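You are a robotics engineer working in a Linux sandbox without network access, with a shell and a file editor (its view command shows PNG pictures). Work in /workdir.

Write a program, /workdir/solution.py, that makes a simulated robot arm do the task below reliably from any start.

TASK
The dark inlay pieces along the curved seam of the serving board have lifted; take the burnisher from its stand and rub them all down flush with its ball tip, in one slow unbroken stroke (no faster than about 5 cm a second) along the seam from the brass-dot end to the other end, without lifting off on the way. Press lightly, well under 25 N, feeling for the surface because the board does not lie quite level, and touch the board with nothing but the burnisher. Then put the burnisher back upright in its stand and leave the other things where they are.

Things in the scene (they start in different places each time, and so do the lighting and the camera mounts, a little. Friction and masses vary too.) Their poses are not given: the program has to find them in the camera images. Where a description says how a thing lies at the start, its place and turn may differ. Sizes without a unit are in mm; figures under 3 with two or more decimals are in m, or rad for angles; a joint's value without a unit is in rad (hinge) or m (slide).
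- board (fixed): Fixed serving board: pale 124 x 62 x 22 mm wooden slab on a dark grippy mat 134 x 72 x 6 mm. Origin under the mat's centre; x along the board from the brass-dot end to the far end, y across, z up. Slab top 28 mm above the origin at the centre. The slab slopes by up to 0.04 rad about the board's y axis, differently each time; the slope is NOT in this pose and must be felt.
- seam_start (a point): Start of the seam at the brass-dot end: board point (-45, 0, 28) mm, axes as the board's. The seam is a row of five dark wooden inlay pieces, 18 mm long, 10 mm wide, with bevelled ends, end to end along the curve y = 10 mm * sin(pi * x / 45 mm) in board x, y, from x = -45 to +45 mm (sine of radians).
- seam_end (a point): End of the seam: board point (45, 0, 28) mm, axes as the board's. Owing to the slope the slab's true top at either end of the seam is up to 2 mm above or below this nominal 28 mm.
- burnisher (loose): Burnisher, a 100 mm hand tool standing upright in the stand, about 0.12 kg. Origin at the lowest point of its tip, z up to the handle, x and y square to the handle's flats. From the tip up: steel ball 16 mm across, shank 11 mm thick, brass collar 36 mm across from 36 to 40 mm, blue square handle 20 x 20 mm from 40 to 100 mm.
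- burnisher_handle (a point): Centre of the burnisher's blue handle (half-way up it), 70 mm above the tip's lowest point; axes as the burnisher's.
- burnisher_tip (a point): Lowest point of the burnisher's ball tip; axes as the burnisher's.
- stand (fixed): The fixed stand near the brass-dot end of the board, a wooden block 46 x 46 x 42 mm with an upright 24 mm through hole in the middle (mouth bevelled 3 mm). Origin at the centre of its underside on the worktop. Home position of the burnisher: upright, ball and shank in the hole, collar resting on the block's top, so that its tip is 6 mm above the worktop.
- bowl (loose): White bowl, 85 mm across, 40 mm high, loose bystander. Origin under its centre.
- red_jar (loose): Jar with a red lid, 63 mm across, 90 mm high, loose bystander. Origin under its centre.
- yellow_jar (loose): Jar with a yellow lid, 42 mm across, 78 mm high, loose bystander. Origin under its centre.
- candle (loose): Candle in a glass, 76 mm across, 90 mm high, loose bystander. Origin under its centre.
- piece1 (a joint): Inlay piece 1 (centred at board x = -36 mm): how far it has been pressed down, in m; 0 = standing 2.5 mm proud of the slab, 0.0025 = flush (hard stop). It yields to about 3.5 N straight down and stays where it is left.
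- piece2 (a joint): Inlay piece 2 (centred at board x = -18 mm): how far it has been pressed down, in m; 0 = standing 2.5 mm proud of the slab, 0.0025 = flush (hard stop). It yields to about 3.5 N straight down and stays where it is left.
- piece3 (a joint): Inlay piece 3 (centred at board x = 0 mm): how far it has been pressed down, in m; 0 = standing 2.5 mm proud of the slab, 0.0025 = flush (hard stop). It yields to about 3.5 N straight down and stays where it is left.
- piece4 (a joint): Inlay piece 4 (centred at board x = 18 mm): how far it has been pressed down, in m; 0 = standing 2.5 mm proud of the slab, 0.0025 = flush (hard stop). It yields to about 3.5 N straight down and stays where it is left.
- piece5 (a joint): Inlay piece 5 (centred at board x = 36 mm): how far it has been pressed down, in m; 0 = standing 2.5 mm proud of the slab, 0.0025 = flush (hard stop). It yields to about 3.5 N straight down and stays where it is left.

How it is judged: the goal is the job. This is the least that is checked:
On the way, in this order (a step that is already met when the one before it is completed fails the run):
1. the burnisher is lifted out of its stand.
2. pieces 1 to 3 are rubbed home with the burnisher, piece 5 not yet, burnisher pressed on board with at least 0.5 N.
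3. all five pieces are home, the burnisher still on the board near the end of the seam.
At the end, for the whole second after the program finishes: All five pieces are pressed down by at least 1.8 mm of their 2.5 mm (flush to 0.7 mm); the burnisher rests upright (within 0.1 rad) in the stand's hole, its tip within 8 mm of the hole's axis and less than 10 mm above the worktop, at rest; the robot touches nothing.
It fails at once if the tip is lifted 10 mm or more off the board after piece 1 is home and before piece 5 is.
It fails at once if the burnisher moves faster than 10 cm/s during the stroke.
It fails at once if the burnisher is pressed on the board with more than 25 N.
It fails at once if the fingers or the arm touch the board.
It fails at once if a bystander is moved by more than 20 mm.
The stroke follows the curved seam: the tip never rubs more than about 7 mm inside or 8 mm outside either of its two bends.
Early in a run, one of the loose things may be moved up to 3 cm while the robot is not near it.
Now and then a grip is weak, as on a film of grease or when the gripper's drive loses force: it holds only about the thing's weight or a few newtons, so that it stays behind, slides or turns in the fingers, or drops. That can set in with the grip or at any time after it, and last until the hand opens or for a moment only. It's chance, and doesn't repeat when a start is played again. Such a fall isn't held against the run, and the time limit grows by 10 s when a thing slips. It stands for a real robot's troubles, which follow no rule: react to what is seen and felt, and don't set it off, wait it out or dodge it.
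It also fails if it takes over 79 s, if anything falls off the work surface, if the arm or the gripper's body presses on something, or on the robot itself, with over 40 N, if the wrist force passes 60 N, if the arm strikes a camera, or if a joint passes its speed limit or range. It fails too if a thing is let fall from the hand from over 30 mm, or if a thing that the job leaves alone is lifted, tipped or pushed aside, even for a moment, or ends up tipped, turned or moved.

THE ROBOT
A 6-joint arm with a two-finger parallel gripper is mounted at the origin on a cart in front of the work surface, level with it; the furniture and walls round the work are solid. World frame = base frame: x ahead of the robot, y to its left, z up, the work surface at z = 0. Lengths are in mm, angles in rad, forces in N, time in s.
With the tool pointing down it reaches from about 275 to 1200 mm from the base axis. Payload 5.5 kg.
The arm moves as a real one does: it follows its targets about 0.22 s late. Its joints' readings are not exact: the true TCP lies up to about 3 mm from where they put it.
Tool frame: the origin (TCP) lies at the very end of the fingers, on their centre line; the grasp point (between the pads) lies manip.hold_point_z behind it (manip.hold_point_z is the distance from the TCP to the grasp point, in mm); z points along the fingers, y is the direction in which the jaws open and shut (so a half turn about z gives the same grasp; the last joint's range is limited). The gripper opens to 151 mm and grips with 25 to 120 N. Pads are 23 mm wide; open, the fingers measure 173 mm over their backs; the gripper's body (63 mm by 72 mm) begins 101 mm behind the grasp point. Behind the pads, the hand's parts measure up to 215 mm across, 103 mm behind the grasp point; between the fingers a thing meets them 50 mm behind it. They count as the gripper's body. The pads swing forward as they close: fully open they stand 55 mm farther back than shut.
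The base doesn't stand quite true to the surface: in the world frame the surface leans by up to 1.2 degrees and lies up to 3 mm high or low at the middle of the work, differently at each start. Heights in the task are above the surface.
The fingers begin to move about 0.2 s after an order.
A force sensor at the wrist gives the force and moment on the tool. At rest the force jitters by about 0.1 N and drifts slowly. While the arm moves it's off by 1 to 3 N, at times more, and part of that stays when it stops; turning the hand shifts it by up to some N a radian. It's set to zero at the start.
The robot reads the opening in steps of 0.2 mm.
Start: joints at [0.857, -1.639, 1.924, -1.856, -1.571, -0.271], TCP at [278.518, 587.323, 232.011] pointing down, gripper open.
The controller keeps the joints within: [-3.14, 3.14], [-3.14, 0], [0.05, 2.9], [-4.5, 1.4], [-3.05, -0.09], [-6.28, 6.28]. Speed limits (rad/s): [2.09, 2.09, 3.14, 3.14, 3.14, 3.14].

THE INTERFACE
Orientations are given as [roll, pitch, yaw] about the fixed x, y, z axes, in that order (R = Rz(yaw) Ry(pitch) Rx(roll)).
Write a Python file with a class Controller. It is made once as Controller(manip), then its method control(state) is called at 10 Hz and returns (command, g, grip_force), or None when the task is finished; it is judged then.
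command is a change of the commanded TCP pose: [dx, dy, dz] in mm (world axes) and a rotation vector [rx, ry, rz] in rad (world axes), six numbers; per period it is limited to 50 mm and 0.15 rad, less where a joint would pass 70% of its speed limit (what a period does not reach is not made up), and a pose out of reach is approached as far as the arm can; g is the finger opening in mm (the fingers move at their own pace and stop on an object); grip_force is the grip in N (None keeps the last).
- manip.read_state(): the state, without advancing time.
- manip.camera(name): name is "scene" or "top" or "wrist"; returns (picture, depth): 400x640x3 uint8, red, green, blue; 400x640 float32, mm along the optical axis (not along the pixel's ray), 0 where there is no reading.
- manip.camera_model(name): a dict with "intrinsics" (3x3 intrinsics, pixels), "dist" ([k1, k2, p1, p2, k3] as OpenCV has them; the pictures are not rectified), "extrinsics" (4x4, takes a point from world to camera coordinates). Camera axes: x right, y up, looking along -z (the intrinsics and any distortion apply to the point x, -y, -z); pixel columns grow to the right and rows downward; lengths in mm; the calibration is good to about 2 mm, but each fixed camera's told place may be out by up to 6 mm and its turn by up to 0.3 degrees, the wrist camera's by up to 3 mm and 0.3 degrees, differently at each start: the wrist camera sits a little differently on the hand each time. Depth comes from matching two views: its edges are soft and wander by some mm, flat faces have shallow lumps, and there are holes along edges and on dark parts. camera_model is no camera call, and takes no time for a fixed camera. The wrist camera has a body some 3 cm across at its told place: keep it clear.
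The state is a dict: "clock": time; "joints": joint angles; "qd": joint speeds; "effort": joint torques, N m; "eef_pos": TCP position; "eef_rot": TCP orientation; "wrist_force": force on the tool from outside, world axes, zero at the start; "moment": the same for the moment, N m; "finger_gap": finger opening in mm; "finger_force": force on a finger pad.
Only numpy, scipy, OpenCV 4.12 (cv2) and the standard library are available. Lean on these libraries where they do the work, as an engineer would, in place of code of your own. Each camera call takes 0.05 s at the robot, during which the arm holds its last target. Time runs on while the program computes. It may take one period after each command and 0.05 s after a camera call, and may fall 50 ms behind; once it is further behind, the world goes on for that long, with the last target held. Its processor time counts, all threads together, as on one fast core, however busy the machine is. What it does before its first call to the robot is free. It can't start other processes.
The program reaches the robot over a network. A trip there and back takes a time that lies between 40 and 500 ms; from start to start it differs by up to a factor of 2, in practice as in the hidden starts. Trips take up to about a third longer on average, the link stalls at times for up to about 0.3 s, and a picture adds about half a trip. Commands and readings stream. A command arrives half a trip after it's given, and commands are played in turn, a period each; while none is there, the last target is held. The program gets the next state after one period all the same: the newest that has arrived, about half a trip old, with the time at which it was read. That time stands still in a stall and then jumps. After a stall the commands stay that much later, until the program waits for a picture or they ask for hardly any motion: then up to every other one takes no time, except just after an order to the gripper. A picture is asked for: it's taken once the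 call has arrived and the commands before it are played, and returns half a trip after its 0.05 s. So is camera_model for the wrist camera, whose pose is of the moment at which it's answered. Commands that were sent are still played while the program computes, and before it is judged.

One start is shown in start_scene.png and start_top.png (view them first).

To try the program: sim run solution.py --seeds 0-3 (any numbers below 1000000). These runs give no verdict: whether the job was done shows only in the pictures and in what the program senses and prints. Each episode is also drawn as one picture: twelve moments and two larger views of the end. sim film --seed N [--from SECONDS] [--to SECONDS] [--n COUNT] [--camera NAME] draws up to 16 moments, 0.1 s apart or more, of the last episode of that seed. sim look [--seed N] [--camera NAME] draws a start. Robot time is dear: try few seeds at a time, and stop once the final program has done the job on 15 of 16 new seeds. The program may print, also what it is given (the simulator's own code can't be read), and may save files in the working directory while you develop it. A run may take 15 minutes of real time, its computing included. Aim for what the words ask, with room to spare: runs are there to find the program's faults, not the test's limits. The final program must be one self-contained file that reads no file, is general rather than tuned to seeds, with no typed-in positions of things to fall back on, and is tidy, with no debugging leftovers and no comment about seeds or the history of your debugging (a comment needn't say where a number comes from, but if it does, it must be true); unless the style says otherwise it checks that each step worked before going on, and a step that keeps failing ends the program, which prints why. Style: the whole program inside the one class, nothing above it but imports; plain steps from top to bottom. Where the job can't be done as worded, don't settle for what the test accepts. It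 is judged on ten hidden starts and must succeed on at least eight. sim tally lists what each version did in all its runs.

View /workdir/start_scene.png

View /workdir/start_top.png

```bash
cd /workdir; ls -la; sim --help; sim run --help; sim look --help; sim film --help; nproc
```

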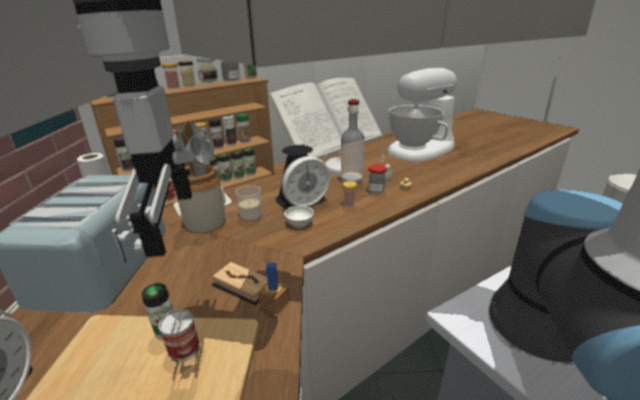

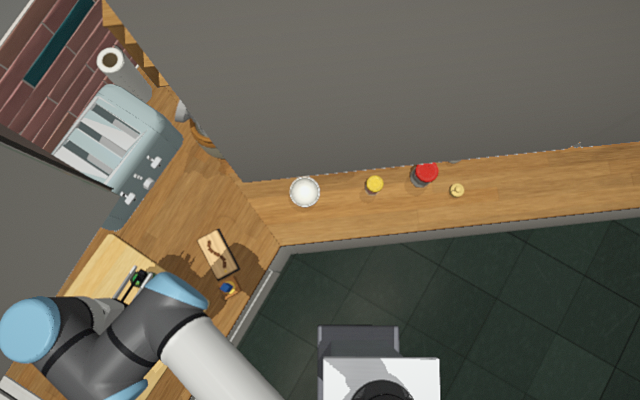

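```text
total 752
drwxr-xr-x  3 agent agent   4096 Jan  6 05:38 .
drwxr-xr-x 23 root  root    4096 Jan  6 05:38 ..
drwxr-xr-x  2 agent agent   4096 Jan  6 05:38 pics
-rw-r--r--  1 agent agent 403425 Jan  1  1970 start_scene.png
-rw-r--r--  1 agent agent 350779 Jan  1  1970 start_top.png
usage: sim [-h] {run,look,film,tally} ...

positional arguments:
  {run,look,film,tally}

options:
  -h, --help            show this help message and exit
usage: sim run [-h] [--seeds SEEDS] [--film] program

positional arguments:
  program

options:
  -h, --help     show this help message and exit
  --seeds SEEDS
  --film
usage: sim look [-h] [--seed SEED] [--camera CAMERA]

options:
  -h, --help       show this help message and exit
  --seed SEED
  --camera CAMERA
usage: sim film [-h] [--seed SEED] [--from START] [--to STOP] [--n N]
                [--camera CAMERA]

options:
  -h, --help       show this help message and exit
  --seed SEED
  --from START
  --to STOP
  --n N
  --camera CAMERA
4
```

```bash
cd /workdir; for s in 1 2 3 4 5 6; do sim look --seed $s --camera top; sim look --seed $s --camera scene; done; sim look --seed 1 --camera wrist; ls pics; python3 -c "import cv2,scipy,matplotlib; print('ok')"
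```

```text
picture: /workdir/pics/look_1.png
picture: /workdir/pics/look_2.png
picture: /workdir/pics/look_3.png
picture: /workdir/pics/look_4.png
picture: /workdir/pics/look_5.png
picture: /workdir/pics/look_6.png
picture: /workdir/pics/look_7.png
picture: /workdir/pics/look_8.png
picture: /workdir/pics/look_9.png
picture: /workdir/pics/look_10.png
picture: /workdir/pics/look_11.png
picture: /workdir/pics/look_12.png
picture: /workdir/pics/look_13.png
look_1.png
look_10.png
look_11.png
look_12.png
look_13.png
look_2.png
look_3.png
look_4.png
look_5.png
look_6.png
look_7.png
look_8.png
look_9.png
Traceback (most recent call last):
  File "<string>", line 1, in <module>
    import cv2,scipy,matplotlib; print('ok')
    ^^^^^^^^^^^^^^^^^^^^^^^^^^^
ModuleNotFoundError: No module named 'matplotlib'
```

```bash
cd /workdir; python3 -c "
import cv2,numpy as np
im=[cv2.imread(f'pics/look_{i}.png') for i in range(1,13)]
print(im[0].shape)
cv2.imwrite('a.png',np.vstack([np.hstack(im[0:6:2]),np.hstack(im[1:6:2]),np.hstack(im[6:12:2]),np.hstack(im[7:12:2])]))"
```

View /workdir/a.png

View /workdir/pics/look_13.png

```text
(400, 640, 3)
```

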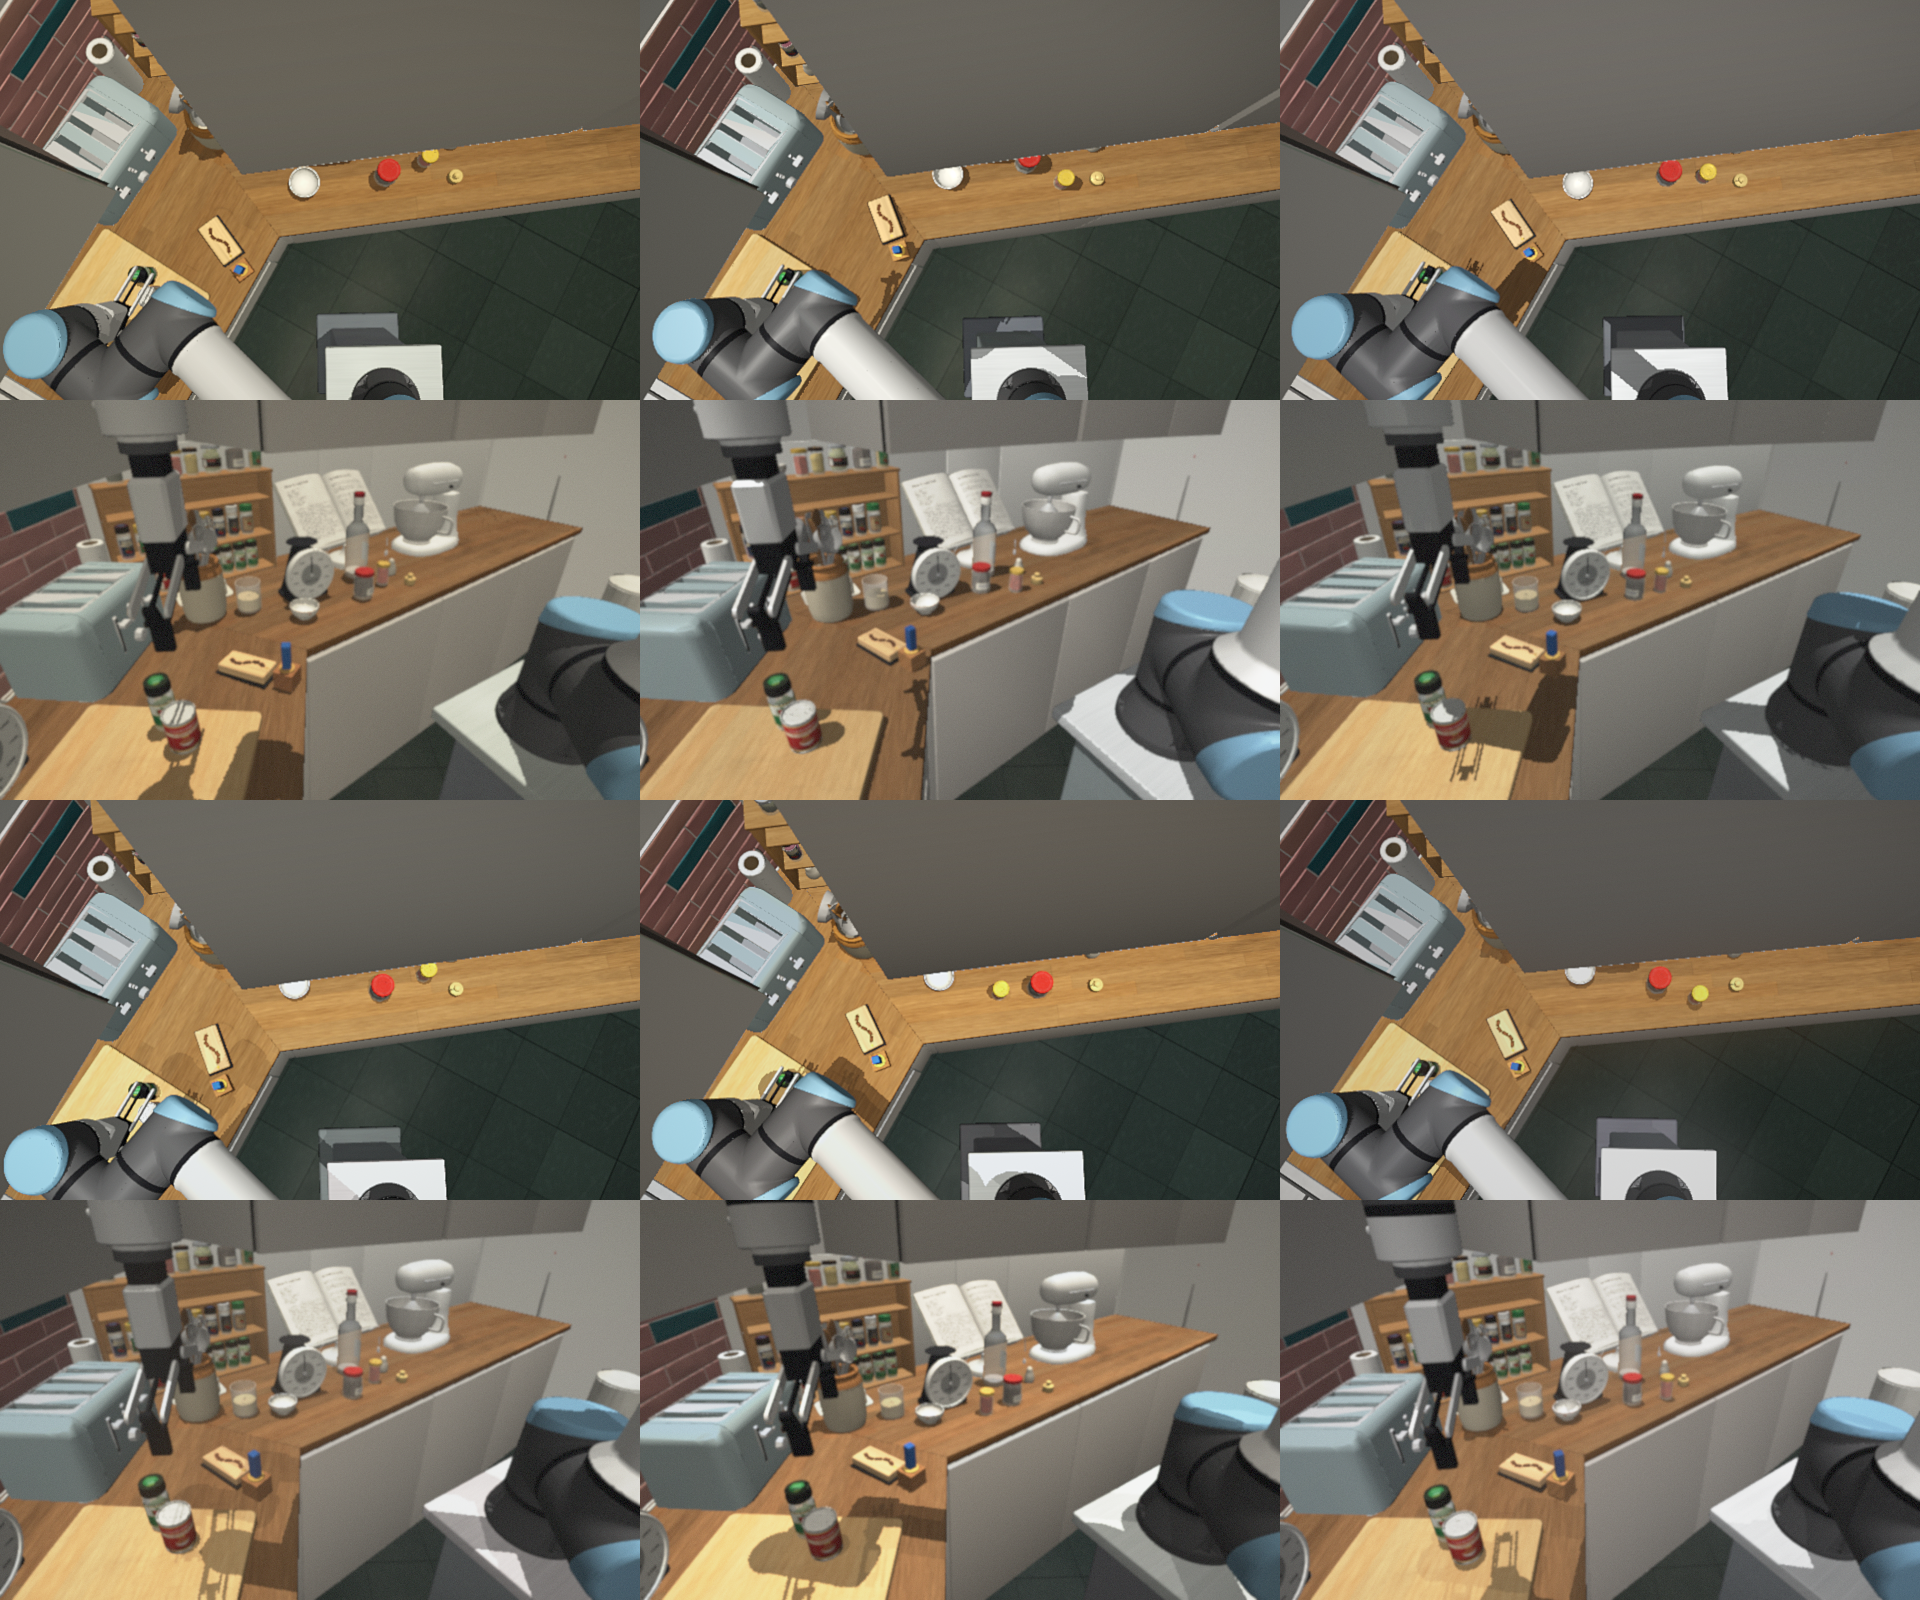

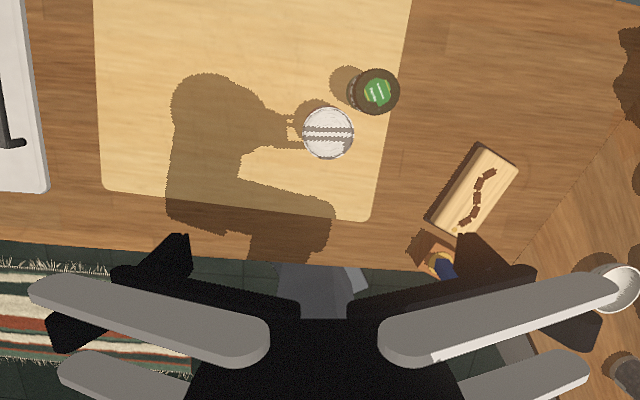

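```bash
cd /workdir; mkdir -p d; cat > probe.py <<'E'
import numpy as np, pickle, time
class Controller:
    def __init__(s,m):
        s.m=m
    def control(s,st):
        m=s.m
        print(st, m.hold_point_z, [a for a in dir(m) if not a.startswith('_')])
        o={}
        for n in ('top','scene','wrist'):
            o[n]=(m.camera(n),m.camera_model(n)); print(n,o[n][1],np.linalg.inv(o[n][1]['extrinsics']),m.read_state()['clock'])
        o['st']=st
        pickle.dump(o,open('d/p0.pkl','wb'))
        return None
E
sim run probe.py --seeds 1; ls d pics
```

```text
seed 1: ran (2.08 s)
  peaks (forces smoothed over 0.04 s; joint_speed as a share of its limit): {'wrist_N': 0.03, 'joint_speed': 0.0}
  printed:
    {'clock': 0.0, 'joints': array([ 0.8570016 , -1.63869577,  1.92420168, -1.85630615, -1.57079853,
           -0.27099563]), 'qd': array([-0.00022557,  0.00032039, -0.00165664,  0.00058432,  0.00018409,
            0.00043182]), 'effort': array([-8.85596639e-01, -3.89921667e+01, -4.74017339e+01, -4.57982186e+00,
           -4.27932435e-02,  6.71094039e-03]), 'eef_pos': array([278.51778035, 587.32536958, 232.00783936]), 'eef_rot': array([ 3.14158948e+00, -3.17793734e-06,  1.12799723e+00]), 'wrist_force': array([0., 0., 0.]), 'moment': array([0.01098882, 0.00732546, 0.00414071]), 'finger_force': 0.0, 'finger_gap': 150.72} 18.0 ['Unreachable', 'camera', 'camera_model', 'hold_point_z', 'read_state']
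    top {'intrinsics': array([[486.6977832 ,   0.        , 316.92243239],
           [  0.        , 486.6977832 , 209.11760841],
           [  0.        ,   0.        ,   1.        ]]), 'dist': array([-0.01649042,  0.        ,  0.        ,  0.        ,  0.        ]), 'extrinsics': array([[-1.90914460e-02, -9.99801196e-01,  5.75203823e-03,
             1.92265622e+02],
           [ 9.94141285e-01, -1.83705636e-02,  1.06515856e-01,
            -5.22628071e+02],
           [-1.06389012e-01,  7.75188040e-03,  9.94294366e-01,
            -1.32604191e+03],
           [ 0.00000000e+00,  0.00000000e+00,  0.00000000e+00,
             1.00000000e+00]])} [[-1.90914460e-02  9.94141285e-01 -1.06389012e-01  3.82160482e+02]
     [-9.99801196e-01 -1.83705636e-02  7.75188040e-03  1.92905745e+02]
     [ 5.75203823e-03  1.06515856e-01  9.94294366e-01  1.37303826e+03]
     [ 0.00000000e+00  0.00000000e+00  0.00000000e+00  1.00000000e+00]] 0.1583
    scene {'intrinsics': array([[355.87082979,   0.        , 315.28674526],
           [  0.        , 355.87082979, 200.89138467],
           [  0.        ,   0.        ,   1.        ]]), 'dist': array([-0.03932924,  0.        ,  0.        ,  0.        ,  0.        ]), 'extrinsics': array([[-5.03268510e-01, -8.64119828e-01,  4.21059189e-03,
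             4.55532148e+02],
           [ 4.21195150e-01, -2.41046101e-01,  8.74352002e-01,
            -2.46559228e+02],
           [-7.54529955e-01,  4.41807310e-01,  4.85273993e-01,
            -6.84749877e+02],
           [ 0.00000000e+00,  0.00000000e+00,  0.00000000e+00,
             1.00000000e+00]])} [[-5.03268510e-01  4.21195150e-01 -7.54529955e-01 -1.83559758e+02]
     [-8.64119828e-01 -2.41046101e-01  4.41807310e-01  6.36729722e+02]
     [ 4.21059189e-03  8.74352002e-01  4.85273993e-01  5.45952802e+02]
     [ 0.00000000e+00  0.00000000e+00  0.00000000e+00  1.00000000e+00]] 0.3917
    wrist {'intrinsics': array([[329.31543553,   0.        , 322.85259552],
           [  0.        , 329.31543553, 199.36644004],
           [  0.        ,   0.        ,   1.        ]]), 'dist': array([-0.0409623,  0.       ,  0.       ,  0.       ,  0.       ]), 'extrinsics': array([[ 9.03326446e-01, -4.28952957e-01,  8.31640810e-04,
             2.56460010e+00],
           [ 4.06526140e-01,  8.55476194e-01, -3.20775591e-01,
            -5.52169312e+02],
           [ 1.36886189e-01,  2.90103158e-01,  9.47154860e-01,
            -6.66320831e+02],
           [ 0.00000000e+00,  0.00000000e+00,  0.00000000e+00,
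             1.00000000e+00]])} [[ 9.03326446e-01  4.06526140e-01  1.36886189e-01  3.13364707e+02]
     [-4.28952957e-01  8.55476194e-01  2.90103158e-01  6.66769572e+02]
     [ 8.31640810e-04 -3.20775591e-01  9.47154860e-01  4.53984443e+02]
     [ 0.00000000e+00  0.00000000e+00  0.00000000e+00  1.00000000e+00]] 0.7333
1 run
d:
p0.pkl

pics:
look_1.png
look_10.png
look_11.png
look_12.png
look_13.png
look_2.png
look_3.png
look_4.png
look_5.png
look_6.png
look_7.png
look_8.png
look_9.png
```

```bash
cd /workdir; cat > u.py <<'E'
import numpy as np, cv2, pickle
def cloud(d,mod):
    v,u=np.mgrid[:400,:640]
    p=cv2.undistortPoints(np.stack([u,v],-1).reshape(-1,1,2).astype(np.float32),mod['intrinsics'],mod['dist']).reshape(400,640,2)
    c=np.dstack([p[...,0]*d,-p[...,1]*d,-d]); T=np.linalg.inv(mod['extrinsics'])
    return c@T[:3,:3].T+T[:3,3]
E
python3 -c "
from u import *
o=pickle.load(open('d/p0.pkl','rb'))
rows=[]
H=np.full((600,700),-50.);C=np.zeros((600,700,3),np.uint8)
for n in ('top','scene','wrist'):
    (im,d),mod=o[n];P=cloud(d,mod)
    z=cv2.applyColorMap(np.clip((P[...,2]+20)*2,0,255).astype(np.uint8),cv2.COLORMAP_JET);z[d==0]=0
    rows.append(np.hstack([im[...,::-1],z]))
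    hsv=cv2.cvtColor(im,cv2.COLOR_RGB2HSV); b=(hsv[...,0]>100)&(hsv[...,0]<125)&(hsv[...,1]>130)&(d>0)&(P[...,2]<130)&(P[...,2]>20)
    print(n,b.sum(),np.median(P[b],0),np.median(hsv[b],0))
    if n=='top':
        for uv in [(240,170),(300,150),(200,100),(60,200),(90,220),(160,130),(140,190),(220,240)]: print(uv,P[uv[1],uv[0]])
    if n=='scene':
        for uv in [(265,45),(350,45),(200,30),(20,90),(60,80)]: print(uv,P[uv[1],uv[0]])
cv2.imwrite('a.png',np.vstack(rows))
"
```

View /workdir/a.png

```text
top 57 [365.62374484 388.80193721 101.33172378] [105. 168. 184.]
(240, 170) [557.32938819 330.62590103 460.30272526]
(300, 150) [563.50505009 212.63545872 591.79118559]
(200, 100) [557.38571822 312.81245951 863.64025299]
(60, 200) [484.31881759 587.3734317  621.08902336]
(90, 220) [464.09117972 598.5456152  492.73858228]
(160, 130) [733.3374245  592.43413191 120.89605552]
(140, 190) [591.67254861 681.74757833   9.74144489]
(220, 240) [445.6506726  452.79341768  21.13219802]
scene 140 [364.43207009 387.48644829  85.18880964] [107. 144.  96.]
(265, 45) [563.30800367 323.06676551 472.48246287]
(350, 45) [583.01925911  91.95250358 461.0085262 ]
(200, 30) [926.99360151 364.86514166 485.71337731]
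(20, 90) [259.91171535 711.20319289 476.47877977]
(60, 80) [317.50018158 680.30039746 473.72359805]
wrist 1 [352.32998825 381.80573599  51.85470766] [116. 137.  65.]
```

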